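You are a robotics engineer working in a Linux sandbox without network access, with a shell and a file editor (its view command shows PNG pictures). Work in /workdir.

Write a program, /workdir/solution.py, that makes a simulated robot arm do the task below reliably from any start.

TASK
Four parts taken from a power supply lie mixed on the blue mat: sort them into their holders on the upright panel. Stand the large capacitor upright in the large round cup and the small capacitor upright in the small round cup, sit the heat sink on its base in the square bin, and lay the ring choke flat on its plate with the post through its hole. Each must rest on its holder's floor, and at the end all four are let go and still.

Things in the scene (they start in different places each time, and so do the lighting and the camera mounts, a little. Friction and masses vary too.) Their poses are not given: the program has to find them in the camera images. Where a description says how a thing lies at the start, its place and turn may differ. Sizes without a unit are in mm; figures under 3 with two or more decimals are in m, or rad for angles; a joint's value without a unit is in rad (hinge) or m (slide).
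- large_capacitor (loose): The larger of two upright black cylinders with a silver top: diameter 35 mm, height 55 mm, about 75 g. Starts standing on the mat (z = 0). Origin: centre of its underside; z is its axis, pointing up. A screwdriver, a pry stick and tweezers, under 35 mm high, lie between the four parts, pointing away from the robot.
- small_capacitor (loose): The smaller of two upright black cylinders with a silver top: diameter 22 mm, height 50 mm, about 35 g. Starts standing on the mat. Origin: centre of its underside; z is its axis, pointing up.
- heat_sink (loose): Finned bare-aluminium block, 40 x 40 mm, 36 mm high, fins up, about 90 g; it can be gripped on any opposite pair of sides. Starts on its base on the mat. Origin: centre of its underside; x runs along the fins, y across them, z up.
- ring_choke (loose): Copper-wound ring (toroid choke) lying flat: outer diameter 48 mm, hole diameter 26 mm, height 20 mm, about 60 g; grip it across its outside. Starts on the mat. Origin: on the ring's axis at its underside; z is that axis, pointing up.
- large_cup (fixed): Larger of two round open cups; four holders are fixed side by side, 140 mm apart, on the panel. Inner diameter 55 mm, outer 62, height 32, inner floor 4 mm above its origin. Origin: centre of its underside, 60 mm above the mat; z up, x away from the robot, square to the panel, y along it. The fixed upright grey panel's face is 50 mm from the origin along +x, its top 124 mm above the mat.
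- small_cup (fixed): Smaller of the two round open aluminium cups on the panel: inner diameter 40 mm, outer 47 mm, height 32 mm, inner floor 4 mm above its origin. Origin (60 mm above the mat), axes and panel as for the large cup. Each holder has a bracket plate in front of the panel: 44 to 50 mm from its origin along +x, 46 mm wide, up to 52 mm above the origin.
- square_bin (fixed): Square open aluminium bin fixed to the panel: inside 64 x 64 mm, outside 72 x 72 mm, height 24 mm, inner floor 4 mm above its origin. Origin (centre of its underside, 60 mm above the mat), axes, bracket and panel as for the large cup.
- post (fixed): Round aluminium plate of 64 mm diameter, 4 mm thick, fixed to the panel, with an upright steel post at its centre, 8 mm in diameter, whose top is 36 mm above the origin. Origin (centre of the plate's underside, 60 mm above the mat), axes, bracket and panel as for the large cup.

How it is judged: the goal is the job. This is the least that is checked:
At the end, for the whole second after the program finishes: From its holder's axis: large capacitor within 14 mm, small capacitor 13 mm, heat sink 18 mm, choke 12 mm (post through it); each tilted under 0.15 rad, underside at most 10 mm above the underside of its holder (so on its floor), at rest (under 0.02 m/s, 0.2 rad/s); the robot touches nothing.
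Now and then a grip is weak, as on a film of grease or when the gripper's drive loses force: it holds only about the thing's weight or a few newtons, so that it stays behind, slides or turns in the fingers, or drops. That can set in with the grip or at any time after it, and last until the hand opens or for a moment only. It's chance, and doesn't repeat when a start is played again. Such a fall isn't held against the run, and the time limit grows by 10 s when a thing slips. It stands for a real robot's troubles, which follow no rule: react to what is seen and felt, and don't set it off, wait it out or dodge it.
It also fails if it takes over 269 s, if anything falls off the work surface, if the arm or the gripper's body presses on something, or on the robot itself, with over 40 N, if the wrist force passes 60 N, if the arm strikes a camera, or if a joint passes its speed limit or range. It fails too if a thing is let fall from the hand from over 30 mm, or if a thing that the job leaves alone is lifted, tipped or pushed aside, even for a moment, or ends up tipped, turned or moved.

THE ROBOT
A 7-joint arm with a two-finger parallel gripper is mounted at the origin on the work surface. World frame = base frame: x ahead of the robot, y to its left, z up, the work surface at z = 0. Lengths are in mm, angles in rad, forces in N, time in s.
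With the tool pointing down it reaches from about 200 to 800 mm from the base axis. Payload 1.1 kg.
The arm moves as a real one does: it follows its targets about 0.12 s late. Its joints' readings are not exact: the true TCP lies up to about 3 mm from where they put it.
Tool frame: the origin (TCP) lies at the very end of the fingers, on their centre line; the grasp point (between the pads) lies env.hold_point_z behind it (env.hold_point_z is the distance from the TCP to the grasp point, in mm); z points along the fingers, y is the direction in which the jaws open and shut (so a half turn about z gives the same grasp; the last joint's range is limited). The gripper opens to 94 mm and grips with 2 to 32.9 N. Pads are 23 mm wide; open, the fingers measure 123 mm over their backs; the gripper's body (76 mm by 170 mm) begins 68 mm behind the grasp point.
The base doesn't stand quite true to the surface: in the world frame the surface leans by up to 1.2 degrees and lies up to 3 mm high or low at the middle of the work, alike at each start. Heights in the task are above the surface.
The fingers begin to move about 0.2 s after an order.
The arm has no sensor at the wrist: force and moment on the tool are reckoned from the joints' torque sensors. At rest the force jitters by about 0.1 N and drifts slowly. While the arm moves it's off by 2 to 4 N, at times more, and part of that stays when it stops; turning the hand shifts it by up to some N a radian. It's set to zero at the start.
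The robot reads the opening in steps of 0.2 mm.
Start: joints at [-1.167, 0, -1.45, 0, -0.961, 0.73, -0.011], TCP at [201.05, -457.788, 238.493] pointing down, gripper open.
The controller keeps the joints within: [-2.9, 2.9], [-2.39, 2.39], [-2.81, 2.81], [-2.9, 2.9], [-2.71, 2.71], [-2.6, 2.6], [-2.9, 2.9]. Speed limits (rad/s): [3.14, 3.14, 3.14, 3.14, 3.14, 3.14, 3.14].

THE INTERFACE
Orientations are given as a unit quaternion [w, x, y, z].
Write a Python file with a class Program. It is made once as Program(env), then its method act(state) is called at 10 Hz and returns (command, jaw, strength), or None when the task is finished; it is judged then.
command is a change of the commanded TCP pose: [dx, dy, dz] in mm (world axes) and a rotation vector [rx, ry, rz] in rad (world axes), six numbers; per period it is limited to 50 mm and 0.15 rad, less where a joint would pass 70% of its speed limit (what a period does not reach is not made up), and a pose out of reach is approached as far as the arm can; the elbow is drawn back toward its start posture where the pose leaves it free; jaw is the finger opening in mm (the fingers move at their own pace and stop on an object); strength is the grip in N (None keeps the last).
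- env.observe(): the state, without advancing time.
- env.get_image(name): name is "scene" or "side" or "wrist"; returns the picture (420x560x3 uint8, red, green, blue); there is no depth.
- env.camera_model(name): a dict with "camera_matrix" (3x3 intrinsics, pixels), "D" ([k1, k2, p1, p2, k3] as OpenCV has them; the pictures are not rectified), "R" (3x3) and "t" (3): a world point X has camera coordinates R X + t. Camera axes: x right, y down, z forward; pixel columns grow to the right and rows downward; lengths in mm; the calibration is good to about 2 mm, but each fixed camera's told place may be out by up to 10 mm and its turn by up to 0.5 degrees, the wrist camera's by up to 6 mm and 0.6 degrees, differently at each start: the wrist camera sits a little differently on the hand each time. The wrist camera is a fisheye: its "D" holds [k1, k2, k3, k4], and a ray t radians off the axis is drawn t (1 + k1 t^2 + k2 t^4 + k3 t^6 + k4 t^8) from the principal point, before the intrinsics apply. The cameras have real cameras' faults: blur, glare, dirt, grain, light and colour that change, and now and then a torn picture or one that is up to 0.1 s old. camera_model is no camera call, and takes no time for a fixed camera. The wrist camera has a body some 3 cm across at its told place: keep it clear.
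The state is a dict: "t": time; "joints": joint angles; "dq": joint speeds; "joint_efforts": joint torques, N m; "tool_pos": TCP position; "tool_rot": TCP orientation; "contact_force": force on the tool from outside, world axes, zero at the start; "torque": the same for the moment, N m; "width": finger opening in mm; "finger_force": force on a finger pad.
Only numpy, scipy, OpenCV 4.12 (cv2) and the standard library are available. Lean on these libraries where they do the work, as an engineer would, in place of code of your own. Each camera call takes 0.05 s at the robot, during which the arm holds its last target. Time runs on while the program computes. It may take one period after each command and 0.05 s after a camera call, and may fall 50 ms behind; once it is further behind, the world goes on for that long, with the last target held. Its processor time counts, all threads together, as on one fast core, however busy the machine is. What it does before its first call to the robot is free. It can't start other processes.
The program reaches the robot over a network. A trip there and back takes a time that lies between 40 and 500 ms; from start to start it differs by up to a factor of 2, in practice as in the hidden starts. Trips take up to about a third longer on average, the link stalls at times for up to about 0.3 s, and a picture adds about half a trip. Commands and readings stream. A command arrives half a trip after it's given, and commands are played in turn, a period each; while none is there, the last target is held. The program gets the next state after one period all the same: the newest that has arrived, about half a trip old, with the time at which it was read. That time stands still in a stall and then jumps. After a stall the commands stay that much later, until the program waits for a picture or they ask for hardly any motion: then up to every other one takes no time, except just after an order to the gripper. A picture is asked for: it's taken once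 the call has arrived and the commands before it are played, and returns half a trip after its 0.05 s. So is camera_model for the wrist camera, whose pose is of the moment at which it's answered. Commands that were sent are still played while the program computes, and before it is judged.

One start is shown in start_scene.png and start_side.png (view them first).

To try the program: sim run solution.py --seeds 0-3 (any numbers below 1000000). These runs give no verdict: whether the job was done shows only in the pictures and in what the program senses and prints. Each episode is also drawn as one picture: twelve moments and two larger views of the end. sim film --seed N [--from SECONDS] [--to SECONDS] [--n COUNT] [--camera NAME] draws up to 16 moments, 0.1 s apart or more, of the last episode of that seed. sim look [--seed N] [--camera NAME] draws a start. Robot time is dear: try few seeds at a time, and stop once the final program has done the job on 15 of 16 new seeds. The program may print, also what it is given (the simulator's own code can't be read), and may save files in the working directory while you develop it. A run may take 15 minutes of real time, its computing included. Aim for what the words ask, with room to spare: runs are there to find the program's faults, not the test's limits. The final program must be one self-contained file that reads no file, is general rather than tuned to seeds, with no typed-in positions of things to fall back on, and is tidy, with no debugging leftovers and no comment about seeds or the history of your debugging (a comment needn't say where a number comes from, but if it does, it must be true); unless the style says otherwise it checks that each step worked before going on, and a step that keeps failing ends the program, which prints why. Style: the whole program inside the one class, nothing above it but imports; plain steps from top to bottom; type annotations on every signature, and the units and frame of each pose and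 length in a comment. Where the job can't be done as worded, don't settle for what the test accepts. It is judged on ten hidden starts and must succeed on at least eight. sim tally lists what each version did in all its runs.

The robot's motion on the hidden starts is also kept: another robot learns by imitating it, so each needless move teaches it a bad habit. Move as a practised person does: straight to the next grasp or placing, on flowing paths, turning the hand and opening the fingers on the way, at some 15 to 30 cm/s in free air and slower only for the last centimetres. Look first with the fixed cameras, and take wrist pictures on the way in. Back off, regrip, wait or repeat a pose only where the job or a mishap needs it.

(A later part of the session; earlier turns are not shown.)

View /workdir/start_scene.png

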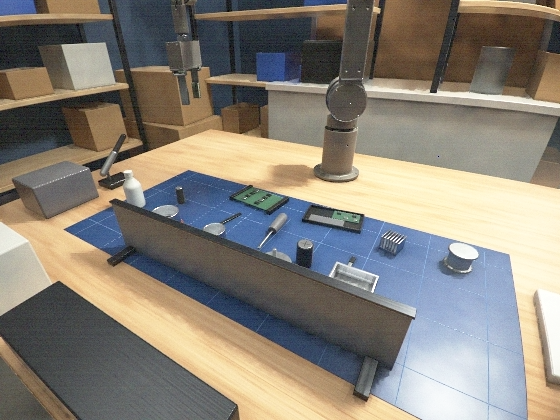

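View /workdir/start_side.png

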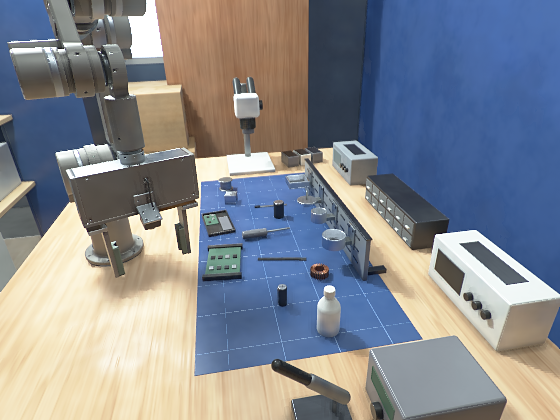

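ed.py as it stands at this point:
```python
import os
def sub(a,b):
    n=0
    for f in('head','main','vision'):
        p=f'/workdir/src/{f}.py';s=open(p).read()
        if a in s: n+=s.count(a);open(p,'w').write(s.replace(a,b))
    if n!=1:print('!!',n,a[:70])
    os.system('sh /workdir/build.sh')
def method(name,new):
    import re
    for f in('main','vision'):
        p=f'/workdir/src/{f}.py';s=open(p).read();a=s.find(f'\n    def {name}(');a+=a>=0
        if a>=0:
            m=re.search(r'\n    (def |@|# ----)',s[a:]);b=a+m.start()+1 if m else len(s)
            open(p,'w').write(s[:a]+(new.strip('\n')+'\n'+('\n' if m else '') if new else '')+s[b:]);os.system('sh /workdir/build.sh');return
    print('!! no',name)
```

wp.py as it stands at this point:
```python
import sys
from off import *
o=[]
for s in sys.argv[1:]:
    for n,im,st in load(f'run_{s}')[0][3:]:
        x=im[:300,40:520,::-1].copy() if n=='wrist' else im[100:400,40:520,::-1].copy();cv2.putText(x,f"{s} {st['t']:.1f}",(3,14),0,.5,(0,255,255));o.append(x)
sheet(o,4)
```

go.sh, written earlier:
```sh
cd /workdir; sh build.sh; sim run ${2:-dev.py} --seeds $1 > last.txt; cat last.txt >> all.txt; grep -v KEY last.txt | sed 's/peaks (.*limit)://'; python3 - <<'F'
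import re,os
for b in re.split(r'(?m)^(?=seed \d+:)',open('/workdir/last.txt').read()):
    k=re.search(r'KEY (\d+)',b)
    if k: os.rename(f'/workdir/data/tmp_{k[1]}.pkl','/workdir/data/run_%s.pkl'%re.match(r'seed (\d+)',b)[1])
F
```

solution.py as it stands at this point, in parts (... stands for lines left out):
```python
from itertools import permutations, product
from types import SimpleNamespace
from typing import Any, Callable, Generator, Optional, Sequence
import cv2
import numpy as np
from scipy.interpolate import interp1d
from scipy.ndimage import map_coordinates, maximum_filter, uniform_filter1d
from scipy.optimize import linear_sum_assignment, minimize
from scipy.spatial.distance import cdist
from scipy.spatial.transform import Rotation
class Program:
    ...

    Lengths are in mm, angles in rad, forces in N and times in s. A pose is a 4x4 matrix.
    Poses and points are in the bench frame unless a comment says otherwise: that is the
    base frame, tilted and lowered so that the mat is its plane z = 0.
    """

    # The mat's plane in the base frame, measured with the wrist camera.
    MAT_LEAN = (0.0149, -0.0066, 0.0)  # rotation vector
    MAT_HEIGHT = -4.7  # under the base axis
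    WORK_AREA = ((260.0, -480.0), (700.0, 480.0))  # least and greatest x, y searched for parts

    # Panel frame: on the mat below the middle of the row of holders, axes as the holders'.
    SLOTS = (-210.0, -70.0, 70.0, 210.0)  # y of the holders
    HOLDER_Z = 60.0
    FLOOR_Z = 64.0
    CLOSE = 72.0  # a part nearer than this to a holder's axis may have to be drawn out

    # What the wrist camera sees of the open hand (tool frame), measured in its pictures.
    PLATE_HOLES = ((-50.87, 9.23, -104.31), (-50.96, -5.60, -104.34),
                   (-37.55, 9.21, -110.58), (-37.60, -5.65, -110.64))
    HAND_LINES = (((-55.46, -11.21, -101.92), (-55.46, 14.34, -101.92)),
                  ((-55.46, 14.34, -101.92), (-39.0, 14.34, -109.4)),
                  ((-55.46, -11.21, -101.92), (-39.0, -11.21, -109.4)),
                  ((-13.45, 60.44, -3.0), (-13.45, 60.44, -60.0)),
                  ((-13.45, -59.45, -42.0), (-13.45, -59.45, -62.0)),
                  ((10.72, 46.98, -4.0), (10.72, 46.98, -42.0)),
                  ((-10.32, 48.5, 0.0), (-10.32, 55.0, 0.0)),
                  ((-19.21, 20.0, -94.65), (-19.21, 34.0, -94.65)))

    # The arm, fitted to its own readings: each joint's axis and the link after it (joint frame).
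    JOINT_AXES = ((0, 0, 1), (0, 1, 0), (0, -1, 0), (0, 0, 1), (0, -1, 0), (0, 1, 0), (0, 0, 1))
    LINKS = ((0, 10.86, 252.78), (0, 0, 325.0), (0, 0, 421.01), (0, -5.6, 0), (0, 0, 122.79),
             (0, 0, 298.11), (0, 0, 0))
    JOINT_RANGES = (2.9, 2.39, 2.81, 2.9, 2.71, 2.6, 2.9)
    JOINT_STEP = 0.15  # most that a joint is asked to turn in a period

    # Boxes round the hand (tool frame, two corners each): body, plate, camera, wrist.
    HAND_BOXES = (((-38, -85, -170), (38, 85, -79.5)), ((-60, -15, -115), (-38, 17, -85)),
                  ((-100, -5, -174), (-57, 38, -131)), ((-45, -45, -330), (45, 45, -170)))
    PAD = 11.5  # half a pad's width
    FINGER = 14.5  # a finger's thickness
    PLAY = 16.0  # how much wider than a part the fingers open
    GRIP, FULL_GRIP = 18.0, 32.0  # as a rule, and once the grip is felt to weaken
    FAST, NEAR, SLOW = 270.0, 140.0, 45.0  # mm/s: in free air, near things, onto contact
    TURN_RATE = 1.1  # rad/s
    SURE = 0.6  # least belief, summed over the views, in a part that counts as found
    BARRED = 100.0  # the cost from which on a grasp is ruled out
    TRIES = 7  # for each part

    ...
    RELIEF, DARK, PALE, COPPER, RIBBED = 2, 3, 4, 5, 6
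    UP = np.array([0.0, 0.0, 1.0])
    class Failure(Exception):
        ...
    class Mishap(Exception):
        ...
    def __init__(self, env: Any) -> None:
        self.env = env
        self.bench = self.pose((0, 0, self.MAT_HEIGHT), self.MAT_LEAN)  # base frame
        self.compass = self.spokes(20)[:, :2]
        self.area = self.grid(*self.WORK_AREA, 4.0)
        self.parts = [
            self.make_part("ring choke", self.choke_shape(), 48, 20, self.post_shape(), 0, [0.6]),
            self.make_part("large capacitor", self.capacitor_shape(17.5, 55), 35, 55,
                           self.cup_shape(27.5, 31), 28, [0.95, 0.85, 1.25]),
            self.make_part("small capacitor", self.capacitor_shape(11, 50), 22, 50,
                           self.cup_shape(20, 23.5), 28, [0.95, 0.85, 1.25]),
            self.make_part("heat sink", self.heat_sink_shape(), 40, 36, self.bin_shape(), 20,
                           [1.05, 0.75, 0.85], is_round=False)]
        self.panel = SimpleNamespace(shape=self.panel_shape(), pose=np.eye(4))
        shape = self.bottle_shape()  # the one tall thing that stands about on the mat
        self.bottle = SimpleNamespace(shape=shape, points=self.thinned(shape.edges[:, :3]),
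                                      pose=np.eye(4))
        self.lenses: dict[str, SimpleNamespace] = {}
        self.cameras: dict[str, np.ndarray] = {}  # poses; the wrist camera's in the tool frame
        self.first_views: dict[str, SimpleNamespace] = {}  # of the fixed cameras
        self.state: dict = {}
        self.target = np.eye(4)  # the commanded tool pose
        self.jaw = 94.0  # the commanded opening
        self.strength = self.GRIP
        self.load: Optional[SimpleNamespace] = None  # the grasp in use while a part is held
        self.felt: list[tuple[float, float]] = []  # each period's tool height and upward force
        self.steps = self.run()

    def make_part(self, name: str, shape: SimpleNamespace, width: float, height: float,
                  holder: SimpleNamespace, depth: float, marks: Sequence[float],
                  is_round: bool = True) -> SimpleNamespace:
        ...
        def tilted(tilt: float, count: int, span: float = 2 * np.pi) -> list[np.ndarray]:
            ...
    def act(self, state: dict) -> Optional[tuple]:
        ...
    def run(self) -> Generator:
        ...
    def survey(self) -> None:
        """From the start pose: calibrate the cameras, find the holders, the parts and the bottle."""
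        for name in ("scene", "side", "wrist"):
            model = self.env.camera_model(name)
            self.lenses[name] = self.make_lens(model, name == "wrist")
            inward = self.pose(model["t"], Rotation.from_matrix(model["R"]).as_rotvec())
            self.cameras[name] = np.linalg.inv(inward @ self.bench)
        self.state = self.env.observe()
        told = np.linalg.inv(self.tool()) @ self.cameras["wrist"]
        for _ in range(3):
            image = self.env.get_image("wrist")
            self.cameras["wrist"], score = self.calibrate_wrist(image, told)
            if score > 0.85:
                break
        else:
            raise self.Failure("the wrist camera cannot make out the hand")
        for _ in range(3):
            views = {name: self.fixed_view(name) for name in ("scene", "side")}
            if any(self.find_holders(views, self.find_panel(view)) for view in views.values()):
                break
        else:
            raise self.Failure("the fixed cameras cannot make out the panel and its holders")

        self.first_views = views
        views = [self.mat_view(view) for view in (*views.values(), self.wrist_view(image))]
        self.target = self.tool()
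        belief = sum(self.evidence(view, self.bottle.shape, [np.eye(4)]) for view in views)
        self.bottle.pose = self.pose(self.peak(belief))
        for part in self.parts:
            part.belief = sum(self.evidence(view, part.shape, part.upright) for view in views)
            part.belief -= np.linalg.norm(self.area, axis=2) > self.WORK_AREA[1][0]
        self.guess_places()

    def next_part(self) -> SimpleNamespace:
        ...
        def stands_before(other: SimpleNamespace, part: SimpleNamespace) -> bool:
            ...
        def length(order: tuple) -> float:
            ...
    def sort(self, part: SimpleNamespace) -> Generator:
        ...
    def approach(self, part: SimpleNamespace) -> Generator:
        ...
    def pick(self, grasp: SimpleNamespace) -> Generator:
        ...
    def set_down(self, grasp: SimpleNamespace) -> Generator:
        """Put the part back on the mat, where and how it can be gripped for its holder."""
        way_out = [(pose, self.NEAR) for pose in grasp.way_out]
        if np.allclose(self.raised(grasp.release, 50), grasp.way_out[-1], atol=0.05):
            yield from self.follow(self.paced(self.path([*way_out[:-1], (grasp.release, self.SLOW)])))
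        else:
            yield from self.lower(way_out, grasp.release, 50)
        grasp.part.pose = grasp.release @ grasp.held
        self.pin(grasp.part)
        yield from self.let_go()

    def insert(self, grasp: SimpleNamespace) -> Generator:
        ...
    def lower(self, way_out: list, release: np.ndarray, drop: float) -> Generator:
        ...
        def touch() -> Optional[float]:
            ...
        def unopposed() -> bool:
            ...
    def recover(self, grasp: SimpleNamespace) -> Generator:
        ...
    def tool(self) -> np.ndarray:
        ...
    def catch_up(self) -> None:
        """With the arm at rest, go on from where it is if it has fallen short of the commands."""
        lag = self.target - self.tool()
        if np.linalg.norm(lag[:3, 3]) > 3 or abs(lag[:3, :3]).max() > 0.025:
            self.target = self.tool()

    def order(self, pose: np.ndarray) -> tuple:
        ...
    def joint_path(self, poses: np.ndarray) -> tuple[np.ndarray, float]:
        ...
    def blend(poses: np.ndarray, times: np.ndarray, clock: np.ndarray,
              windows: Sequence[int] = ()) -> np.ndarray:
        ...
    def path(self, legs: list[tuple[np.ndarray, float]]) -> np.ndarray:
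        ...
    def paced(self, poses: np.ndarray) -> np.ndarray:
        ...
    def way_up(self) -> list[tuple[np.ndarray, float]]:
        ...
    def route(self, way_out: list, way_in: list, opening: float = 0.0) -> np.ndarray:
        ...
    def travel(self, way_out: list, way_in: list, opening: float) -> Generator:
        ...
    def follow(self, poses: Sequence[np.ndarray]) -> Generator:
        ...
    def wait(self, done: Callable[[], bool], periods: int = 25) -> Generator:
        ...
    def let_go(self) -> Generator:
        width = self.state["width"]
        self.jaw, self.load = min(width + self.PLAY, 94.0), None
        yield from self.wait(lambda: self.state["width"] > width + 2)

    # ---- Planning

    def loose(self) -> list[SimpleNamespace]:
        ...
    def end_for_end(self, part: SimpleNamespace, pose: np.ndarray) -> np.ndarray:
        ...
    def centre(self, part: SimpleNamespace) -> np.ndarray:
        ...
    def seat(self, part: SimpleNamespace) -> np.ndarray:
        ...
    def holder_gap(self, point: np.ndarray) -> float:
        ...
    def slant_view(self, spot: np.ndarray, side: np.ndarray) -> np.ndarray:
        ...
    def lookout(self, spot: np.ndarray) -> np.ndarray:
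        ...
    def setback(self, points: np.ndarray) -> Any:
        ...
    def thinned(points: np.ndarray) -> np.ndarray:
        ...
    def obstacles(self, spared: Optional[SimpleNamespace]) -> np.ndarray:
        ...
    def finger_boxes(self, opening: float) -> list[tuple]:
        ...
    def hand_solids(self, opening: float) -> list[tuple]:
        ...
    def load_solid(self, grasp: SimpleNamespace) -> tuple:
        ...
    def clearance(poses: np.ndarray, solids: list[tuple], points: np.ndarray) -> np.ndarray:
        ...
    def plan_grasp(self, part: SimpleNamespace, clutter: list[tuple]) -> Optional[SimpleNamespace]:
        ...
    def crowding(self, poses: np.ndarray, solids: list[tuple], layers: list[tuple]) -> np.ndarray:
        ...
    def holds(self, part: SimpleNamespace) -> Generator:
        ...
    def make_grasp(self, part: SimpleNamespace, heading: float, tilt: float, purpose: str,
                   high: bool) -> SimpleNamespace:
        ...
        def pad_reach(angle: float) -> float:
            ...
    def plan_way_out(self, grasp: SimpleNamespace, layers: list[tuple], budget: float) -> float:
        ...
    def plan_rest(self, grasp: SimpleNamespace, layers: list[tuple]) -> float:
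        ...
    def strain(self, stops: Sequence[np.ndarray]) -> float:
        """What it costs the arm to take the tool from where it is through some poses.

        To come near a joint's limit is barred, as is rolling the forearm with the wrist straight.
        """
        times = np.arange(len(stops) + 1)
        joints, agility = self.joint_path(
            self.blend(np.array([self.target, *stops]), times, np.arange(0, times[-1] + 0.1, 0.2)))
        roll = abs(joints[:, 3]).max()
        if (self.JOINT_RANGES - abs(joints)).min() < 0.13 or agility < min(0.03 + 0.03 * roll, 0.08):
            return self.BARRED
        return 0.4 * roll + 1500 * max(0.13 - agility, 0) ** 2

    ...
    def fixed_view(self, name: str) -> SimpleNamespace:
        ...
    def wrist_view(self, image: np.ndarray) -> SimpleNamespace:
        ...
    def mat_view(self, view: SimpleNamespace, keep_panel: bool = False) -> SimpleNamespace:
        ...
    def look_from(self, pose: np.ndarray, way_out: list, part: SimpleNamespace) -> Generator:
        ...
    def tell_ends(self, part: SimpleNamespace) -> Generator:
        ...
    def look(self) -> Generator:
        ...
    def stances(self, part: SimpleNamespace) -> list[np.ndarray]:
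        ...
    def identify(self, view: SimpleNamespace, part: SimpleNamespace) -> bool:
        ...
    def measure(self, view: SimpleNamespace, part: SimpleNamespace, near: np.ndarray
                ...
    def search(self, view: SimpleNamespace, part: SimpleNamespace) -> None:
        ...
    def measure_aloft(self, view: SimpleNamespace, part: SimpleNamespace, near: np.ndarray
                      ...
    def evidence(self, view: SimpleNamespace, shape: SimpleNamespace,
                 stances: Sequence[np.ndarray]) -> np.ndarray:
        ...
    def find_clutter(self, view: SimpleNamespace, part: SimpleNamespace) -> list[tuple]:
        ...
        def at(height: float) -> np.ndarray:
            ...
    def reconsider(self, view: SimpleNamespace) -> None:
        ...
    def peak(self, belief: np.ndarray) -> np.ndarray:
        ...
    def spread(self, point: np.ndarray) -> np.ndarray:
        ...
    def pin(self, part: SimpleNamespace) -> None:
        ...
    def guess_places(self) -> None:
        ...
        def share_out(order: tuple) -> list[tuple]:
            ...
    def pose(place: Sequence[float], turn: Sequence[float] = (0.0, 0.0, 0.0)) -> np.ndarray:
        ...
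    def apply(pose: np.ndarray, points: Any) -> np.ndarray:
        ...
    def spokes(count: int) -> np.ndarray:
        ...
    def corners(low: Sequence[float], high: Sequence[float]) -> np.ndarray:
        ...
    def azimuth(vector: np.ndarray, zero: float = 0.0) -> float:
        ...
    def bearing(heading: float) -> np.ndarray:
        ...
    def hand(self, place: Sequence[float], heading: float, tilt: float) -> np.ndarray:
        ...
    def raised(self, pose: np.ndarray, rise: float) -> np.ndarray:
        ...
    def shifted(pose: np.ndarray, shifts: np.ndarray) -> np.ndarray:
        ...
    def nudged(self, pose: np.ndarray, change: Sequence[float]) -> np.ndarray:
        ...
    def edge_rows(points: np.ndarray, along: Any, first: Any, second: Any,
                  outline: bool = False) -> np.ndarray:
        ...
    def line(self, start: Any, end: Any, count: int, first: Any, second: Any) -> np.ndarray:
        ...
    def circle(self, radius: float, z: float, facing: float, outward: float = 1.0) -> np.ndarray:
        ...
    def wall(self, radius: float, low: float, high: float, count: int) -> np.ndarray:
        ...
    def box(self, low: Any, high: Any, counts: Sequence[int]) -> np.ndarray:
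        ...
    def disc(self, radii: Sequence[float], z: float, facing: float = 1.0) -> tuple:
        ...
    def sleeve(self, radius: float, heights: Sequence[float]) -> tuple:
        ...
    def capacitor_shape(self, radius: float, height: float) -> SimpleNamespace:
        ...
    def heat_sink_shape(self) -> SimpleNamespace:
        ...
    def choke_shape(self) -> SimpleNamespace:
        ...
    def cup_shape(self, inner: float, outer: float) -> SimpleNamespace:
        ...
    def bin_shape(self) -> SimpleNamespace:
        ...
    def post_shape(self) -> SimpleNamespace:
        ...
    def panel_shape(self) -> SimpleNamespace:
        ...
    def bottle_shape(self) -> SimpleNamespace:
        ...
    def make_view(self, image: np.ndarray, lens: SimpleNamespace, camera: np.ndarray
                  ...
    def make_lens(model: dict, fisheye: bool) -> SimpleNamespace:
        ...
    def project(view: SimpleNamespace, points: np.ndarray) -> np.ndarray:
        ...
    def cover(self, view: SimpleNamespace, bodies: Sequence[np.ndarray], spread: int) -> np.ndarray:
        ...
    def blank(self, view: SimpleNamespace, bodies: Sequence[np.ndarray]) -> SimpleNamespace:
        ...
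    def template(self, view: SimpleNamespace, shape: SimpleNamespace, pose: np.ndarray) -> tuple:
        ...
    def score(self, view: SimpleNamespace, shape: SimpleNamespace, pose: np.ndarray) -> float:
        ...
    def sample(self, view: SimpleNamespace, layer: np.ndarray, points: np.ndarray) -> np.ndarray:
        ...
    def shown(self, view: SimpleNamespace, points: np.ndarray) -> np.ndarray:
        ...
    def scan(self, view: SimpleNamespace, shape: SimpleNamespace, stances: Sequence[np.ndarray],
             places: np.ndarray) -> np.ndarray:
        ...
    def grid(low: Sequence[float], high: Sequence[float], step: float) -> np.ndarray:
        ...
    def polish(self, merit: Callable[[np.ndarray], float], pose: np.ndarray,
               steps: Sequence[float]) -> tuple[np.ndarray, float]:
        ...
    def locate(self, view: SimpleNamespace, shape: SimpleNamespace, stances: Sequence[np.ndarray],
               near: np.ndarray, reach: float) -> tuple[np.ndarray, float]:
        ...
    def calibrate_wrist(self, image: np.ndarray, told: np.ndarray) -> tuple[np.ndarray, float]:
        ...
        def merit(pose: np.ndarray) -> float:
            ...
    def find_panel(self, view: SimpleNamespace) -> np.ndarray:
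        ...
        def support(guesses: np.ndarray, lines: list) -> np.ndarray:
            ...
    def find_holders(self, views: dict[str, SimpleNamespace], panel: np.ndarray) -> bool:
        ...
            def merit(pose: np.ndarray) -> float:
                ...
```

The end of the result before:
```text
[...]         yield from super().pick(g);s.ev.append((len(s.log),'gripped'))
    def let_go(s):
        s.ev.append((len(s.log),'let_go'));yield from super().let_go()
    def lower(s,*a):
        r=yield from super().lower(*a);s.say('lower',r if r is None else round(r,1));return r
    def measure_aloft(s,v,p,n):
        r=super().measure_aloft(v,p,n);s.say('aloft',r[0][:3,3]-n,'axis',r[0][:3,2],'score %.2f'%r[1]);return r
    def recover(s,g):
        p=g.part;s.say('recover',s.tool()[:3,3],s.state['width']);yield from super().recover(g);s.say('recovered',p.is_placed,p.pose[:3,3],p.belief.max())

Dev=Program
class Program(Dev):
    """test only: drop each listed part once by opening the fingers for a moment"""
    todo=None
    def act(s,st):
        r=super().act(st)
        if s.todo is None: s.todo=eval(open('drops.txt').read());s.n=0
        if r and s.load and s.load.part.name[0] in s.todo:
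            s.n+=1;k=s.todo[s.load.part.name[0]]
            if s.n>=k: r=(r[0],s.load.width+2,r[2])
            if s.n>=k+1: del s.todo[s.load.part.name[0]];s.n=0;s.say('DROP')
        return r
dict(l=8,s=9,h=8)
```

```bash
cd /workdir && cat > lag.py <<'E'
import pickle,sys,numpy as np
from scipy.spatial.transform import Rotation as R
import solution
np.set_printoptions(precision=2,suppress=True,linewidth=200)
P=solution.Program;B=P.pose((0,0,P.MAT_HEIGHT),P.MAT_LEAN)
pics,models,log,ev=pickle.load(open(f'data/run_{sys.argv[1]}.pkl','rb'))
E={}
for i,e in ev:E.setdefault(i,[]).append(e)
a,b=map(int,sys.argv[2].split(':'));st_=int(sys.argv[3]) if len(sys.argv)>3 else 1
for i,(st,t,j) in enumerate(log):
    if a<=i<b and (i%st_==0 or i in E):
        T=np.linalg.inv(B)@P.pose(st['tool_pos'],R.from_quat(st['tool_rot'],scalar_first=True).as_rotvec())
        print(i,'%.2f'%st['t'],t[:3,3].round(1),(T-t)[:3,3].round(1),R.from_matrix(T[:3,:3]@t[:3,:3].T).as_rotvec().round(3),'dq %.2f'%abs(st['dq']).max(),E.get(i,''))
E
python3 lag.py 105 0:500 1000; grep -A40 'seed 104' all.txt | tail -42 | cut -c1-150
```

```text
0 0.00 [ 203.2 -452.4  247.2] [-0.6 -1.3  0.6] [ 0.    0.   -0.01] dq 0.00 ['survey']
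19 4.80 [ 341.  -172.4  106.6] [-10.9 -23.4   9.8] [ 0.02  0.03 -0.08] dq 0.58 ['measure', 'pick']
50 9.28 [ 507.3 -161.7   13.4] [ 0.7 -0.5  0.2] [-0. -0. -0.] dq 0.03 ['gripped']
80 12.26 [521.2 -69.5  77.5] [ 1.6 -1.8 -0. ] [-0.   -0.01 -0.  ] dq 0.03 ['lower', 'let_go']
127 16.96 [351.1 317.1 111.8] [ 14.2 -42.3  17. ] [-0.01 -0.09 -0.  ] dq 0.54 ['measure', 'measure', 'pick']
146 19.99 [378.4 317.1  32.3] [-2.2 -1.6 -4.4] [-0.    0.01 -0.  ] dq 0.04 ['gripped']
186 24.03 [ 511.4 -209.4   95.5] [-1.6 -2.  -3.8] [-0.  0. -0.] dq 0.01 ['lower', 'let_go']
211 26.54 [ 313.  -315.7  111.3] [20.8  9.1  6.4] [-0.01 -0.    0.  ] dq 0.39 ['measure', 'pick']
230 29.31 [ 338.9 -313.1   32.3] [-1.9 -1.8 -2.7] [-0.  0.  0.] dq 0.00 ['gripped']
276 34.60 [511.2 209.1  95.5] [ 0.8  0.3 -1.8] [ 0. -0. -0.] dq 0.01 ['lower', 'let_go']
299 36.91 [377.2 144.2 102. ] [14.3  6.7 10.3] [ 0.   -0.01 -0.01] dq 0.40 ['measure', 'pick']
317 39.53 [409.6 148.7  24.3] [ 0.6  0.2 -0.9] [ 0. -0. -0.] dq 0.00 ['gripped']
341 41.93 [511.2  69.6  87.5] [ 1.  -0.1 -0.3] [ 0. -0. -0.] dq 0.02 ['lower', 'let_go']
    2.7 survey [632.13 -59.74] [('r', [420, 36], 2.0), ('l', [556, -164], 2.1), ('s', [484, 272], 2.1), ('h', [412, -296], 1.7)]
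    5.7 measure heat sink [ 412.57 -298.84    0.  ] axis [0. 0. 1.] score 1.74
    5.7 pick head 0.49 tilt 0.00 open 56 out [ 0.  0. 50.] 
    13.0 lower 1.0
    16.4 measure small capacitor [483.35 268.32   0.  ] axis [0. 0. 1.] score 1.25
    16.4 measure large capacitor [478.94 270.87   0.  ] axis [0. 0. 1.] score 0.23
    16.4 pick head -0.08 tilt 0.00 open 38 out [ 0.  0. 50.] 
    21.2 lower 0.8
    24.6 measure ring choke [418.5   28.72   0.  ] axis [0. 0. 1.] score 1.39
    24.6 pick head -0.34 tilt 0.00 open 64 out [ 0.  0. 50.] 
    31.5 lower 0.2
    34.5 measure large capacitor [ 557.75 -168.76    0.  ] axis [0. 0. 1.] score 1.48
    34.5 pick head -0.07 tilt 0.00 open 51 out [ 0.  0. 50.] 
    38.9 lower 1.1
    All four parts are in their holders.
    KEY 49264888
seed 105: ran (45.08 s, 2.67 s of it while the program computed)
  peaks (forces smoothed over 0.04 s; joint_speed as a share of its limit): {'wrist_N': 14.53, 'joint_speed': 0.46}
  printed:
    2.3 survey [512.07  -0.72] [('r', [496, -172], 1.1), ('l', [340, -316], 3.0), ('s', [376, 316], 1.7), ('h', [404, 144], 0.6)]
    5.4 measure ring choke [ 498.64 -164.08    0.  ] axis [0. 0. 1.] score 1.90
    5.4 pick head 0.25 tilt 0.96 open 64 out [-50.   0.  50.] 
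    12.3 lower 0.6
    17.8 measure small capacitor [378.41 317.14   0.  ] axis [0. 0. 1.] score 1.55
    17.8 measure large capacitor [374.   315.64   0.  ] axis [0. 0. 1.] score 0.36
    17.8 pick head -0.01 tilt 0.00 open 38 out [ 0.  0. 50.] 
    24.0 lower -3.8
    27.2 measure large capacitor [ 338.92 -313.06    0.  ] axis [0. 0. 1.] score 1.58
    27.2 pick head -0.01 tilt 0.00 open 51 out [ 0.  0. 50.] 
    34.6 lower -1.8
    37.5 measure heat sink [409.62 148.65   0.  ] axis [0. 0. 1.] score 1.72
    37.5 pick head 0.16 tilt 0.00 open 56 out [ 0.  0. 50.] 
    41.9 lower -0.3
    All four parts are in their holders.
    KEY 48527758
seed 100 drawn, picture: /workdir/pics/film_59_100.png
seed 101 drawn, picture: /workdir/pics/film_59_101.png
seed 102 drawn, picture: /workdir/pics/film_59_102.png
--
seed 104 drawn, picture: /workdir/pics/film_59_104.png
seed 105 drawn, picture: /workdir/pics/film_59_105.png
6 run
```

```bash
cd /workdir && python3 lag.py 105 96:150 1; python3 - <<'E'
import pickle,numpy as np,solution
from scipy.spatial.transform import Rotation as R
P=solution.Program;B=P.pose((0,0,P.MAT_HEIGHT),P.MAT_LEAN)
for s in range(100,106):
  pics,models,log,ev=pickle.load(open(f'data/run_{s}.pkl','rb'))
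  ts=np.array([l[0]['t'] for l in log])
  for n,im,st in pics:
    if n=='wrist' and st['t']>3:
        i=np.searchsorted(ts,st['t']-0.01)-2
        T=np.linalg.inv(B)@P.pose(st['tool_pos'],R.from_quat(st['tool_rot'],scalar_first=True).as_rotvec())
        t=log[i][1]
        print(s,'%.2f'%st['t'],(T-t)[:3,3].round(1),R.from_matrix(T[:3,:3]@t[:3,:3].T).as_rotvec().round(3),'dq %.3f'%abs(st['dq']).max())
E
```

```text
96 13.85 [510.4 -45.6 125.8] [ 10.8 -24.  -47.4] [ 0.   -0.06  0.  ] dq 0.05 
97 13.97 [507.2 -38.4 127.4] [ 12.7 -30.8 -49.5] [ 0.   -0.07 -0.  ] dq 0.30 
98 14.04 [503.8 -30.9 127.8] [ 14.9 -35.7 -49.1] [ 0.   -0.09  0.  ] dq 0.50 
99 14.18 [500.4 -23.3 128.3] [ 18.5 -39.5 -38.4] [ 0.01 -0.1   0.01] dq 0.84 
100 14.25 [497.2 -16.  128.5] [ 21.6 -45.7 -30.3] [ 0.01 -0.12  0.01] dq 0.96 
101 14.38 [494.   -9.  128.5] [ 22.6 -52.6 -18.7] [ 0.   -0.13  0.  ] dq 1.06 
102 14.47 [490.9  -2.  128.5] [ 23.5 -56.3 -12.7] [ 0.   -0.13 -0.  ] dq 1.10 
103 14.55 [487.7   5.  128.5] [ 24.1 -58.3  -9.7] [ 0.   -0.14 -0.  ] dq 1.12 
104 14.67 [484.5  12.3 128.5] [ 23.9 -57.9  -5.2] [ 0.   -0.14 -0.  ] dq 1.17 
105 14.76 [481.2  19.5 128.5] [ 24.7 -59.   -1.5] [-0.   -0.14 -0.  ] dq 1.23 
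106 14.88 [478.   26.8 128.5] [ 24.  -57.7  -0.4] [-0.   -0.14 -0.  ] dq 1.30 
107 14.97 [474.1  35.3 128.5] [ 24.6 -59.5  -0.2] [-0.   -0.15 -0.  ] dq 1.33 
108 15.07 [469.8  44.9 128.5] [ 25.6 -62.   -0.1] [-0.   -0.15 -0.  ] dq 1.29 
109 15.17 [465.5  54.5 128.5] [ 26.7 -64.6  -0. ] [-0.   -0.16 -0.  ] dq 1.21 
110 15.28 [459.2  68.6 128.5] [ 30.6 -71.4   1. ] [-0.   -0.18 -0.  ] dq 1.07 
111 15.37 [451.6  85.4 128.5] [ 35.2 -81.5   0.5] [-0.   -0.21 -0.  ] dq 0.94 
112 15.47 [440.6 110.  128.5] [ 42.1 -98.2  -1.4] [-0.   -0.24 -0.  ] dq 0.78 
113 15.57 [429.5 134.6 128.5] [  48.5 -115.7   -3.7] [-0.   -0.28 -0.  ] dq 0.66 
114 15.68 [418.5 159.2 128.5] [  55.  -133.    -4.6] [-0.   -0.32 -0.  ] dq 0.61 
115 15.76 [407.4 183.9 128.5] [  63.  -150.7   -4.5] [-0.   -0.37 -0.  ] dq 0.58 
116 15.88 [396.4 208.5 128.5] [  69.5 -164.5   -3.6] [-0.01 -0.4  -0.  ] dq 0.51 
117 15.97 [385.3 233.1 128.5] [  76.1 -178.3   -1.5] [-0.   -0.44 -0.  ] dq 0.55 
118 16.05 [374.3 257.7 128.5] [  83.  -192.6   -0.2] [-0.   -0.48 -0.  ] dq 0.55 
119 16.18 [363.6 281.5 127.6] [  84.8 -193.5    1.5] [-0.   -0.48 -0.01] dq 0.68 
120 16.27 [354.9 300.7 123.7] [  85.4 -191.     6.2] [-0.   -0.48 -0.  ] dq 0.70 
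121 16.36 [349.9 312.  117.5] [  81.7 -181.8   13.1] [-0.01 -0.45 -0.  ] dq 0.69 
122 16.47 [348.1 315.9 112.2] [  71.9 -159.4   18.6] [-0.01 -0.4  -0.  ] dq 0.66 
123 16.57 [348.  316.2 110.1] [  60.2 -135.5   20.3] [-0.01 -0.33 -0.  ] dq 0.64 
124 16.68 [348.  316.2 110. ] [  47.1 -109.7   20. ] [-0.01 -0.26 -0.  ] dq 0.61 
125 16.75 [348.  316.2 110. ] [ 39.  -91.2  20.1] [-0.01 -0.22 -0.  ] dq 0.60 
126 16.86 [348.  316.2 110. ] [ 27.3 -64.6  20. ] [-0.01 -0.15 -0.  ] dq 0.59 
127 16.96 [351.1 317.1 111.8] [ 14.2 -42.3  17. ] [-0.01 -0.09 -0.  ] dq 0.54 ['measure', 'measure', 'pick']
128 18.24 [356.9 317.1 105.2] [-8.8 -1.4  5.4] [-0.  0. -0.] dq 0.00 
129 18.34 [366.4 317.1  92.7] [-18.3  -1.4  17.9] [-0.  0. -0.] dq 0.00 
130 18.43 [374.8 317.1  76.7] [-26.7  -1.4  33.9] [-0. -0. -0.] dq 0.00 
131 18.54 [378.2 317.1  61.6] [-30.   -1.3  48.9] [-0. -0. -0.] dq 0.03 
132 18.64 [378.4 317.1  48.9] [-29.6  -0.7  61.4] [ 0. -0. -0.] dq 0.08 
133 18.74 [378.4 317.1  39.6] [-27.3   1.4  68.1] [ 0.   -0.    0.01] dq 0.15 
134 18.84 [378.4 317.1  34.2] [-21.9   1.6  63.5] [ 0.   -0.    0.01] dq 0.30 
135 18.93 [378.4 317.1  32.1] [-14.7  -0.1  52.1] [-0.    0.01  0.01] dq 0.34 
136 19.02 [378.4 317.1  31.5] [-6.9  0.3 39.5] [-0.  0.  0.] dq 0.27 
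137 19.11 [378.4 317.1  31.5] [-3.7 -0.3 29. ] [-0.    0.01  0.  ] dq 0.16 
138 19.23 [378.4 317.1  31.5] [-2.4 -0.9 16. ] [-0.    0.01  0.  ] dq 0.16 
139 19.33 [378.4 317.1  31.5] [-2.5 -1.4  6.2] [-0.    0.01  0.  ] dq 0.12 
140 19.43 [378.4 317.1  31.5] [-2.4 -1.5  1.3] [-0.    0.01  0.  ] dq 0.09 
141 19.52 [378.4 317.1  31.5] [-2.  -1.2 -1. ] [-0.  0.  0.] dq 0.06 
142 19.64 [378.4 317.1  31.5] [-1.1 -0.6 -1.8] [-0.  0.  0.] dq 0.05 
143 19.74 [378.4 317.1  31.5] [-1.6 -1.  -2.4] [-0.  0.  0.] dq 0.04 
144 19.83 [378.4 317.1  31.5] [-1.9 -1.3 -2.9] [-0.  0.  0.] dq 0.04 
145 19.93 [378.4 317.1  31.5] [-2.2 -1.5 -3.5] [-0.    0.01 -0.  ] dq 0.05 
146 19.99 [378.4 317.1  32.3] [-2.2 -1.6 -4.4] [-0.    0.01 -0.  ] dq 0.04 ['gripped']
147 20.14 [378.4 317.1  36.9] [-2.2 -1.5 -9. ] [-0.01  0.01  0.  ] dq 0.03 
148 20.24 [378.4 317.1  46.3] [ -2.2  -1.5 -18.4] [-0.01  0.01 -0.  ] dq 0.03 
149 20.33 [378.5 317.   59.4] [ -2.2  -1.4 -31.5] [-0.    0.01 -0.  ] dq 0.02 
100 6.58 [-0.1 -0.6  0.9] [-0.    -0.002 -0.   ] dq 0.003
100 11.09 [0.1 0.2 1.1] [ 0.001 -0.002 -0.   ] dq 0.011
100 15.68 [ 0.3 -0.5  0.8] [-0.    -0.001 -0.   ] dq 0.005
100 20.70 [-0.2 -0.3  1. ] [-0.    -0.002  0.   ] dq 0.004
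100 25.21 [ 0.5 -0.8  1.2] [-0.001 -0.002 -0.   ] dq 0.006
100 33.48 [ 0.2 -0.7  0.9] [-0.001 -0.002 -0.   ] dq 0.003
101 6.42 [-0.  -0.7  1.1] [-0.001 -0.002 -0.   ] dq 0.003
101 11.73 [-0.1  0.2  1.1] [ 0.001 -0.002 -0.   ] dq 0.018
101 17.67 [-0.1 -0.4  0.9] [-0.    -0.002  0.   ] dq 0.002
101 22.35 [-0.2 -0.8  0.9] [-0.    -0.001 -0.   ] dq 0.006
101 27.56 [ 0.3 -0.3  1.1] [ 0.    -0.002 -0.   ] dq 0.005
101 36.13 [0.1 0.1 0.7] [ 0.001 -0.001  0.001] dq 0.001
102 6.19 [-0.1 -0.4  0.9] [-0.    -0.002 -0.   ] dq 0.004
102 12.98 [-0.2 -0.3  1.2] [ 0.    -0.002 -0.   ] dq 0.005
102 18.33 [ 0.3 -0.3  1. ] [-0.    -0.002 -0.   ] dq 0.004
102 26.78 [ 0.2 -0.4  0.7] [-0.001 -0.001  0.   ] dq 0.005
102 31.36 [-0.1 -0.5  1. ] [-0.001 -0.002  0.   ] dq 0.004
102 36.59 [ 0.  -0.2  0.9] [-0.    -0.001  0.001] dq 0.003
103 5.88 [ 0.5 -0.2  1.5] [-0.001 -0.002  0.001] dq 0.009
103 12.54 [ 0.2 -1.   2.1] [-0.001 -0.003 -0.001] dq 0.006
103 17.15 [ 0.2 -0.3  0.9] [ 0.    -0.001  0.   ] dq 0.003
103 25.05 [ 0.5 -1.1  2. ] [-0.002 -0.003 -0.   ] dq 0.011
103 31.72 [-0.4 -0.6  1.4] [-0.002 -0.001  0.001] dq 0.008
103 38.30 [-0.1 -0.5  1. ] [ 0.    -0.002 -0.   ] dq 0.005
104 5.74 [-0.  -0.7  1.1] [-0.001 -0.002 -0.   ] dq 0.003
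104 11.31 [-0.1 -0.3  1. ] [ 0.    -0.002 -0.   ] dq 0.004
104 16.45 [ 0.3 -0.7  1.5] [-0.    -0.002 -0.001] dq 0.003
104 24.62 [ 0.2 -0.2  1. ] [-0.    -0.001  0.   ] dq 0.005
104 29.80 [-0.3 -0.4  1.4] [-0.001 -0.001  0.   ] dq 0.008
104 34.45 [ 0.4 -0.5  0.8] [ 0.    -0.002 -0.   ] dq 0.007
105 5.42 [ 0.  -0.9  0.8] [-0.    -0.001 -0.001] dq 0.004
105 17.76 [2.1 0.9 2.9] [ 0.003 -0.006 -0.   ] dq 0.015
105 27.18 [-1.2 -0.5 -1.8] [-0.001  0.002  0.   ] dq 0.003
105 32.92 [-2.3 -1.4 -1.8] [-0.003  0.004  0.   ] dq 0.007
105 37.51 [ 0.6  0.  -0. ] [-0. -0. -0.] dq 0.006
```

```bash
cd /workdir && python3 - <<'E'
from ed import *
sub('''        """With the arm at rest, go on from where it is if it has fallen short of the commands."""
        lag = self.target - self.tool()
        if np.linalg.norm(lag[:3, 3]) > 3 or''','''        """With the arm at rest, go on from where it is if it has fallen short of the commands
        by more than it makes up as it settles."""
        lag = self.target - self.tool()
        if np.linalg.norm(lag[:3, 3]) > 5 or''')
sub('''    MAT_LEAN = (0.0149, -0.0066, 0.0)  # rotation vector
    MAT_HEIGHT = -4.7  # under the base axis
    WORK_AREA = ((260.0, -480.0), (700.0, 480.0))  # least and greatest x, y searched for parts
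''','''    MAT_LEAN = (0.0149, -0.0066, 0.0)  # rad, a rotation vector
    MAT_HEIGHT = -4.7  # mm, under the base axis

    WORK_AREA = ((260.0, -480.0), (700.0, 480.0))  # mm, bench frame: corners of what is searched
    REACH = 700.0  # mm from the base axis; further out a part is unlikely
    CLOSE = 72.0  # mm from a holder's axis; a part nearer than this may have to be drawn out
''')
sub('''70.0, 210.0)  # y of the holders
    HOLDER_Z = 60.0
    FLOOR_Z = 64.0
    CLOSE = 72.0  # a part nearer than this to a holder's axis may have to be drawn out
''','''70.0, 210.0)  # mm, y of the holders
    HOLDER_Z, FLOOR_Z = 60.0, 64.0  # mm, z of their undersides and of their floors
''')
sub("> self.WORK_AREA[1][0]\n        self.guess","> self.REACH\n        self.guess")
sub("of the open hand (tool frame)","of the open hand (mm, tool frame)")
sub("# The arm, fitted to its own readings: each joint's axis and the link after it (joint frame).","# The arm, fitted to its readings: each joint's axis and the link after it (mm, joint frame).")
sub("round the hand (tool frame, two","round the hand (mm, tool frame, two")
sub("11.5  # half","11.5  # mm, half");sub("14.5  # a finger","14.5  # mm, a finger");sub("16.0  # how much","16.0  # mm, how much")
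sub("32.0  # as a rule","32.0  # N: as a rule")
sub("2.71, 2.6, 2.9)\n","2.71, 2.6, 2.9)  # rad, either way\n");sub("0.15  # most","0.15  # rad, the most")
sub("self.MAT_LEAN)  # base frame","self.MAT_LEAN)  # mm, base frame")
sub("# the commanded tool pose","# the commanded tool pose (mm, bench frame)");sub("# the commanded opening","# mm, the commanded opening")
sub('''"""From the start pose: calibrate the cameras, find the holders, the parts and the bottle."""''','''"""From the start pose, calibrate the cameras and find the holders, parts and bottle."""''')
sub('''            yield from self.follow(self.paced(self.path([*way_out[:-1], (grasp.release, self.SLOW)])))
''','''            legs = [*way_out[:-1], (grasp.release, self.SLOW)]  # drawn out, without a lift
            yield from self.follow(self.paced(self.path(legs)))
''')
sub('''        yield from self.wait(lambda: self.state["width"] > width + 2)
''','''        yield from self.wait(lambda: self.state["width"] > width + 2)
        if self.state["finger_force"] > 0.75 * self.GRIP and self.state["width"] < width + 1:
            raise self.Failure("the fingers do not open")
''')
E
awk 'length>100{print FNR": "$0}' solution.py; python3 -m pyflakes solution.py 2>&1 | head
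```

```text
422:         """A path slowed where a joint could not keep up, as happens with the wrist near straight."""
570:             own = np.einsum("ni,nij->nj", points[near] - frames[which, :3, 3], frames[which, :3, :3])
630:             by_corners = upright and not part.is_round and 0.3 < abs(part.pose[:3, 0] @ forward) < 0.9
673:         standing = (self.pose((0, 0, 0), -heading * self.UP) @ self.pose((0, 0, 0), -topple * across)
727:                 release[2, 3] -= self.apply(release @ grasp.held, part.shape.edges[:, :3])[:, 2].min()
745:         if (self.JOINT_RANGES - abs(joints)).min() < 0.13 or agility < min(0.03 + 0.03 * roll, 0.08):
790:             dark = np.median(self.sample(view, view.features[self.DARK], self.apply(part.pose, face)))
1118:         skin = [(self.PALE, 0.5, np.r_[tops, spots], np.r_[up, flats]), (self.RIBBED, 0.7, tops, up),
1256:                 taps.append((self.project(own, seen), layer, np.full(len(seen), weight / len(seen))))
```

```bash
cd /workdir && python3 - <<'E'
from ed import *
sub("could not keep up, as happens with the wrist","could not keep up, as with the wrist")
sub('''            own = np.einsum("ni,nij->nj", points[near] - frames[which, :3, 3], frames[which, :3, :3])
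''','''            frames = frames[which]
            own = np.einsum("ni,nij->nj", points[near] - frames[:, :3, 3], frames[:, :3, :3])
''')
sub('''by_corners = upright and not part.is_round and 0.3 < abs(part.pose[:3, 0] @ forward) < 0.9''','''by_corners = (upright and not part.is_round
                          and 0.3 < abs(part.pose[:3, 0] @ forward) < 0.9)''')
sub('''        standing = (self.pose((0, 0, 0), -heading * self.UP) @ self.pose((0, 0, 0), -topple * across)
                    @ self.pose(-part.pose[:3, 3]) @ pose)''','''        standing = (self.pose((0, 0, 0), -heading * self.UP)
                    @ self.pose((0, 0, 0), -topple * across) @ self.pose(-part.pose[:3, 3]) @ pose)''')
sub('''                release[2, 3] -= self.apply(release @ grasp.held, part.shape.edges[:, :3])[:, 2].min()
''','''                outline = self.apply(release @ grasp.held, part.shape.edges[:, :3])
                release[2, 3] -= outline[:, 2].min()
''')
sub('''        roll = abs(joints[:, 3]).max()
        if (self.JOINT_RANGES - abs(joints)).min() < 0.13 or''','''        roll, room = abs(joints[:, 3]).max(), (self.JOINT_RANGES - abs(joints)).min()
        if room < 0.13 or''')
sub('''            dark = np.median(self.sample(view, view.features[self.DARK], self.apply(part.pose, face)))
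            if (dark < 0.3)''','''            dark = self.sample(view, view.features[self.DARK], self.apply(part.pose, face))
            if (np.median(dark) < 0.3)''')
sub('''np.r_[up, flats]), (self.RIBBED, 0.7, tops, up),
''','''np.r_[up, flats]),
                (self.RIBBED, 0.7, tops, up),
''')
sub('''                taps.append((self.project(own, seen), layer, np.full(len(seen), weight / len(seen))))
''','''                at = self.project(own, seen)
                taps.append((at, layer, np.full(len(at), weight / len(at))))
''')
E
awk 'length>100{print FNR": "$0}' solution.py
python3 - <<'E'
import ast,re
s=open('/workdir/solution.py').read();t=ast.parse(s)
print([type(n).__name__ for n in t.body])
for n in ast.walk(t):
    if isinstance(n,ast.FunctionDef):
        if n.returns is None or any(a.annotation is None and a.arg!='self' for a in n.args.args):print('annot',n.name)
        if len(re.findall(r'\b'+n.name+r'\b',s))<2:print('unused',n.name)
    if isinstance(n,ast.alias):
        if len(re.findall(r'\b'+(n.asname or n.name)+r'\b',s))<2:print('unused import',n.name)
for c in set(re.findall(r'\b[A-Z][A-Z_]+\b',s)):
    if len(re.findall(r'\b'+c+r'\b',s))<2:print('once',c)
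E
echo "dict(l=8,s=8,r=9)" > drops.txt; sh go.sh 104 inj.py | cut -c1-140 | grep -v 'score 0.[0-7]\|aloft\|survey'
```

```text
['ImportFrom', 'ImportFrom', 'ImportFrom', 'Import', 'Import', 'ImportFrom', 'ImportFrom', 'ImportFrom', 'ImportFrom', 'ImportFrom', 'ClassDef']
unused __init__
unused act
once MORPH_OPEN
once MORPH_GRADIENT
once BORDER_REPLICATE
once INTER_LINEAR
once CC_STAT_AREA
seed 104: ran (80.44 s, 7.25 s of it while the program computed)
   {'wrist_N': 41.89, 'joint_speed': 0.46}
  printed:
    5.6 measure heat sink [ 412.6  -298.81    0.  ] axis [0. 0. 1.] score 1.76
    5.6 pick head 0.49 tilt 0.00 open 56 out [ 0.  0. 50.] 
    12.8 lower 1.0
    16.4 measure small capacitor [483.67 268.25   0.  ] axis [0. 0. 1.] score 1.25
    16.4 pick head -0.08 tilt 0.00 open 38 out [ 0.  0. 50.] 
    19.3 DROP
    The small capacitor: it slipped out of the fingers; looking for it.
    20.2 recover [599.28 179.43 139.56] 4.96
    22.3 recovered False [596. 224.   0.] 1.6597318291664123
    26.0 measure small capacitor [634.32 225.5   11.  ] axis [-1.   -0.01  0.  ] score 0.96
    27.1 measure small capacitor [634.15 225.5   11.  ] axis [-1. -0.  0.] score 0.99
    34.7 measure ring choke [419.36  28.     0.  ] axis [0. 0. 1.] score 1.35
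    34.7 pick head -0.34 tilt 0.00 open 64 out [ 0.  0. 50.] 
    38.3 DROP
    The ring choke: it slipped out of the fingers; looking for it.
    39.2 recover [ 507.15 -122.21   97.4 ] 31.248
    41.5 measure ring choke [ 497.03 -156.42    0.  ] axis [0. 0. 1.] score 1.54
    41.5 recovered False [ 497.03 -156.42    0.  ] 4.629952363936478
    43.3 measure ring choke [ 497.1  -157.39    0.  ] axis [0. 0. 1.] score 1.45
    43.3 pick head 0.71 tilt 0.26 open 64 out [ 0.  0. 50.] 
    50.3 lower 3.1
    53.2 measure large capacitor [ 558.21 -169.13    0.  ] axis [0. 0. 1.] score 1.44
    53.2 pick head -0.07 tilt 0.00 open 51 out [ 0.  0. 50.] 
    56.3 DROP
    The large capacitor: it slipped out of the fingers; looking for it.
    56.5 recover [ 556.12 -168.39   61.21] 17.36
    58.4 measure large capacitor [ 553.43 -169.05    0.  ] axis [0. 0. 1.] score 1.46
    58.4 recovered False [ 553.43 -169.05    0.  ] 4.409580142193476
    60.0 measure large capacitor [ 553.99 -168.05    0.  ] axis [0. 0. 1.] score 1.59
    60.0 measure small capacitor [ 571.99 -173.96   11.  ] axis [-0.77  0.64  0.  ] score 0.80
    60.0 pick head -0.07 tilt 0.00 open 51 out [ 0.  0. 50.] 
    64.9 lower 1.0
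    68.7 measure small capacitor [622.13 226.92  11.  ] axis [-0.98 -0.21  0.  ] score 0.97
    71.6 measure small capacitor [318.31 183.19  11.  ] axis [ 0.14 -0.99  0.  ] score 1.43
    73.6 pick head 1.71 tilt -0.61 open 32 out [ 0.  0. 50.] ('stand', array([345.67, 207.33,  18.4 ]))
    The small capacitor: the fingers did not close on its sides; looking for it.
    77.6 recover [331.06 153.27  11.39] 5.952000000000001
    Stopped: the hand met something.
seed 104 drawn, picture: /workdir/pics/film_60_104.png
1 run
```

```bash
cd /workdir && python3 wp.py 104 && echo ok
```

View /workdir/v.png

```text
ok
```

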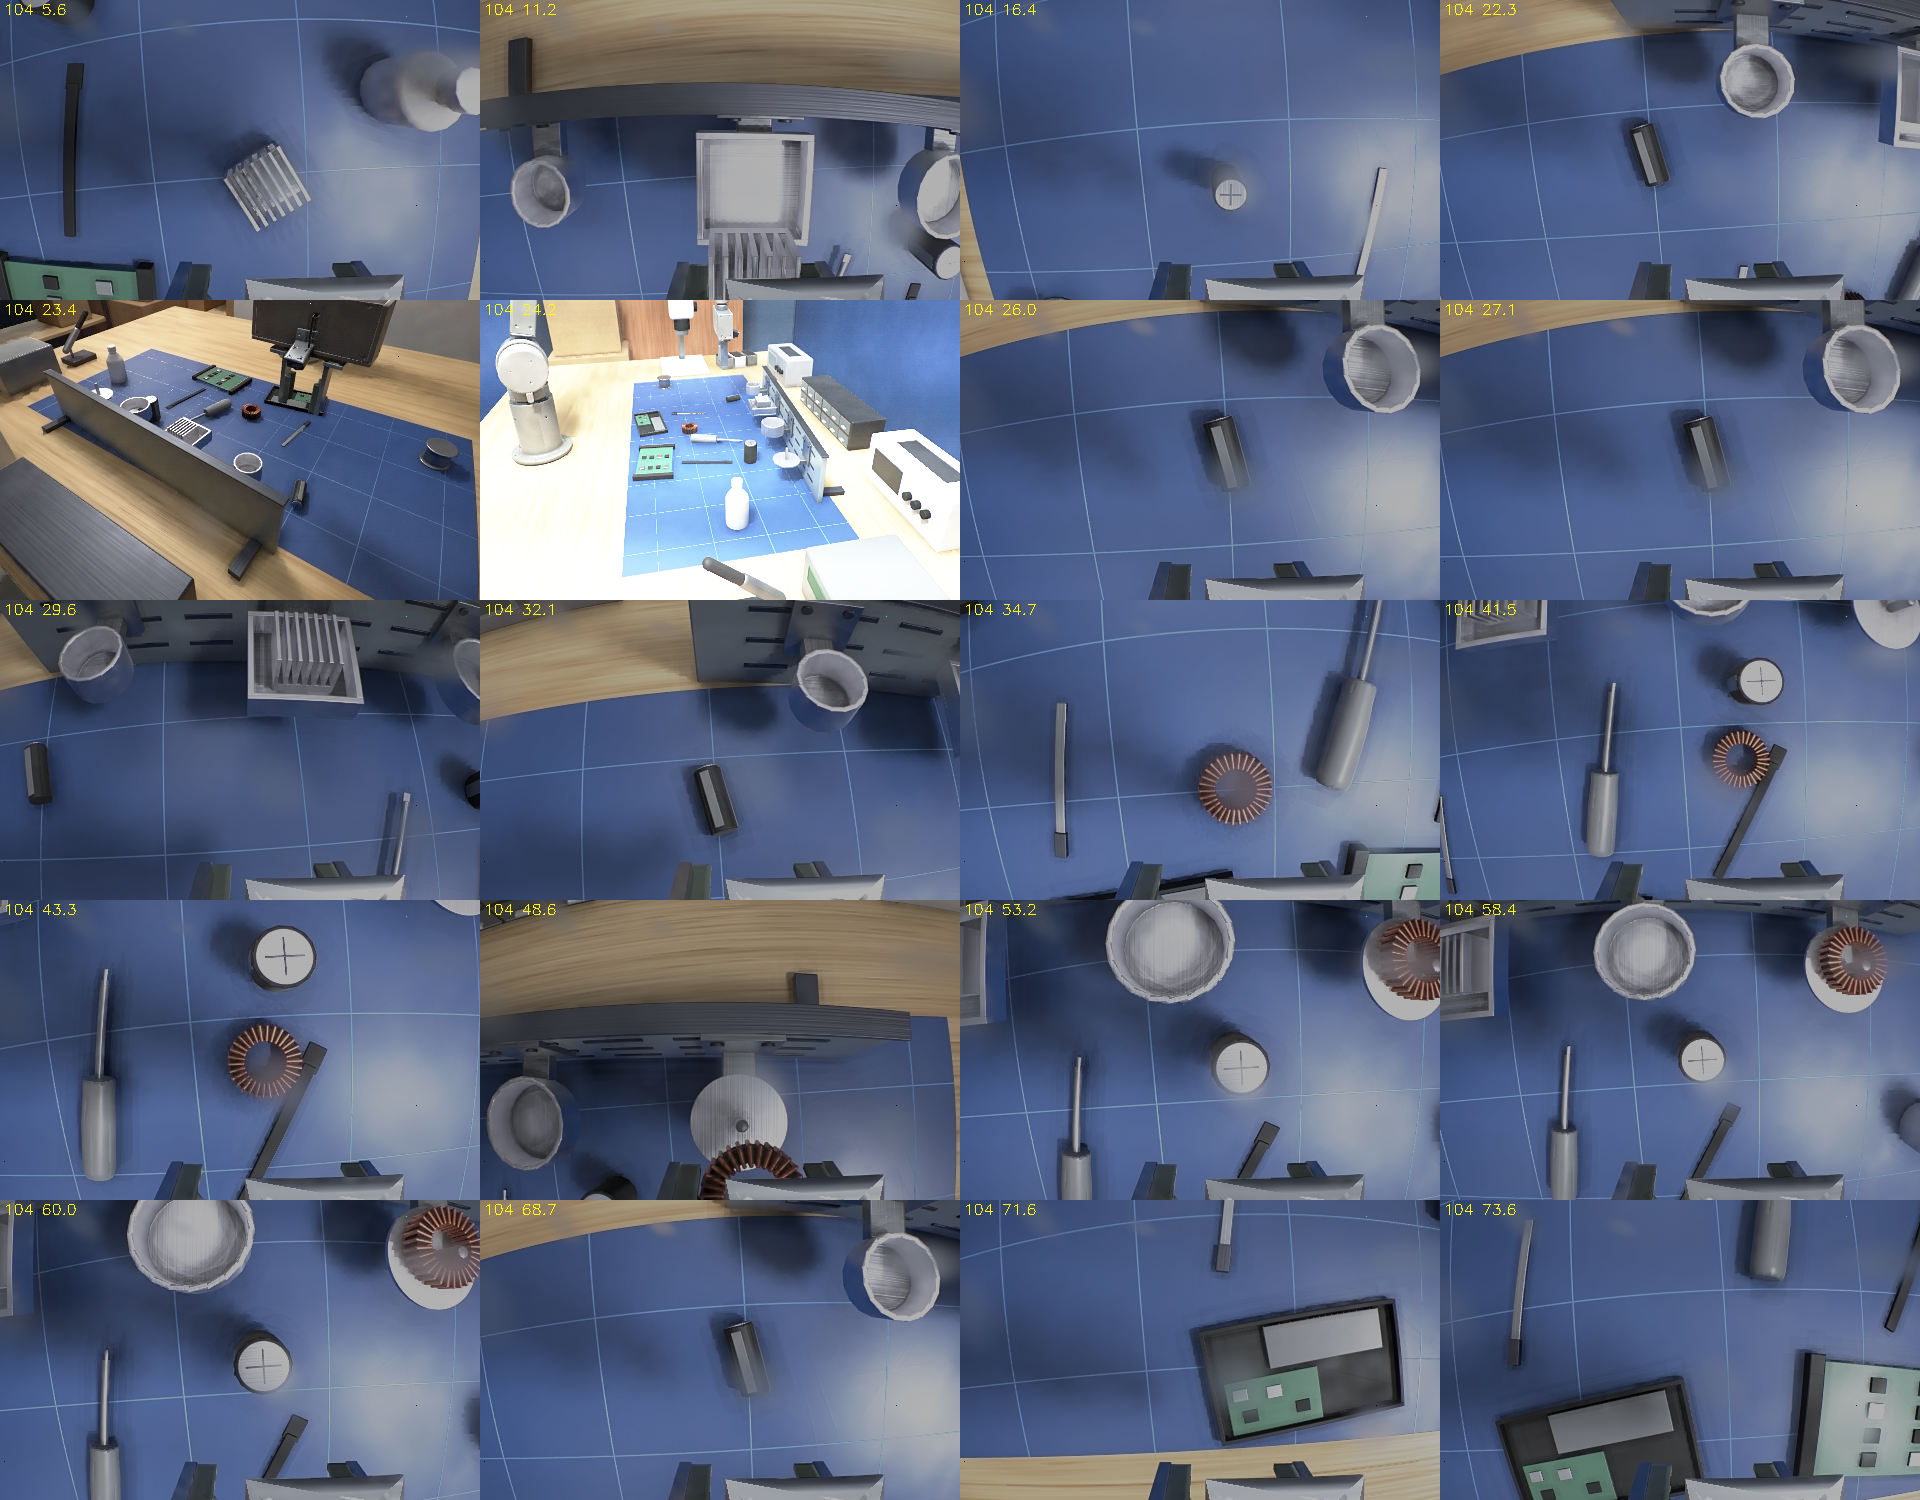

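```bash
cd /workdir && cat off.py; ls data/run_*; nproc
```

```text
import os;os.environ['OMP_NUM_THREADS']=os.environ['OPENBLAS_NUM_THREADS']='1'
from lib import *
import time
from solution import Program
cv2.setNumThreads(1);inv=np.linalg.inv
class Env:
    hold_point_z=11.5
    def __init__(s,d):s.d=d;s.st=d['st']
    def observe(s):return s.st
    def get_image(s,n):return s.d[n][0]
    def camera_model(s,n):return s.d[n][1]
def start(s):
    P=Program(Env(load(f'start_{s}') if isinstance(s,int) else s));P.survey();return P
def draw(P,im,view,shape,pose,col,z=1,off=(0,0)):
    px,l,w=P.template(view,shape,pose)
    for u in px[l==0]: cv2.circle(im,tuple(((u+.5-off)*z).astype(int).tolist()),int(z>1),col,-1)
def sheet(o,n,f='v.png'):
    o=o+[o[0]*0]*(-len(o)%n);cv2.imwrite(f,np.vstack([np.hstack(o[i:i+n]) for i in range(0,len(o),n)]))
def finish(g):
    try:
        while 1:next(g)
    except StopIteration as e:return e.value
def replay(s):
    pics,m,log,ev=load(f'run_{s}');d={n:(im,m[n]) for n,im,st in pics[:3]};d['st']=pics[2][2];P=start(d)
    for n,im,st in pics[3:]:
        P.env.d[n]=(im,None);P.env.st=P.state=st
        if n=='wrist':P.target=P.tool();yield P,st['t'],finish(P.look())
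data/run_1.pkl
data/run_100.pkl
data/run_101.pkl
data/run_102.pkl
data/run_103.pkl
data/run_104.pkl
data/run_105.pkl
data/run_11.pkl
data/run_13.pkl
data/run_16.pkl
data/run_18.pkl
data/run_19.pkl
data/run_21.pkl
data/run_3.pkl
data/run_4.pkl
data/run_5.pkl
data/run_5d.pkl
data/run_6.pkl
data/run_7.pkl
data/run_7d.pkl
data/run_9.pkl
4
```

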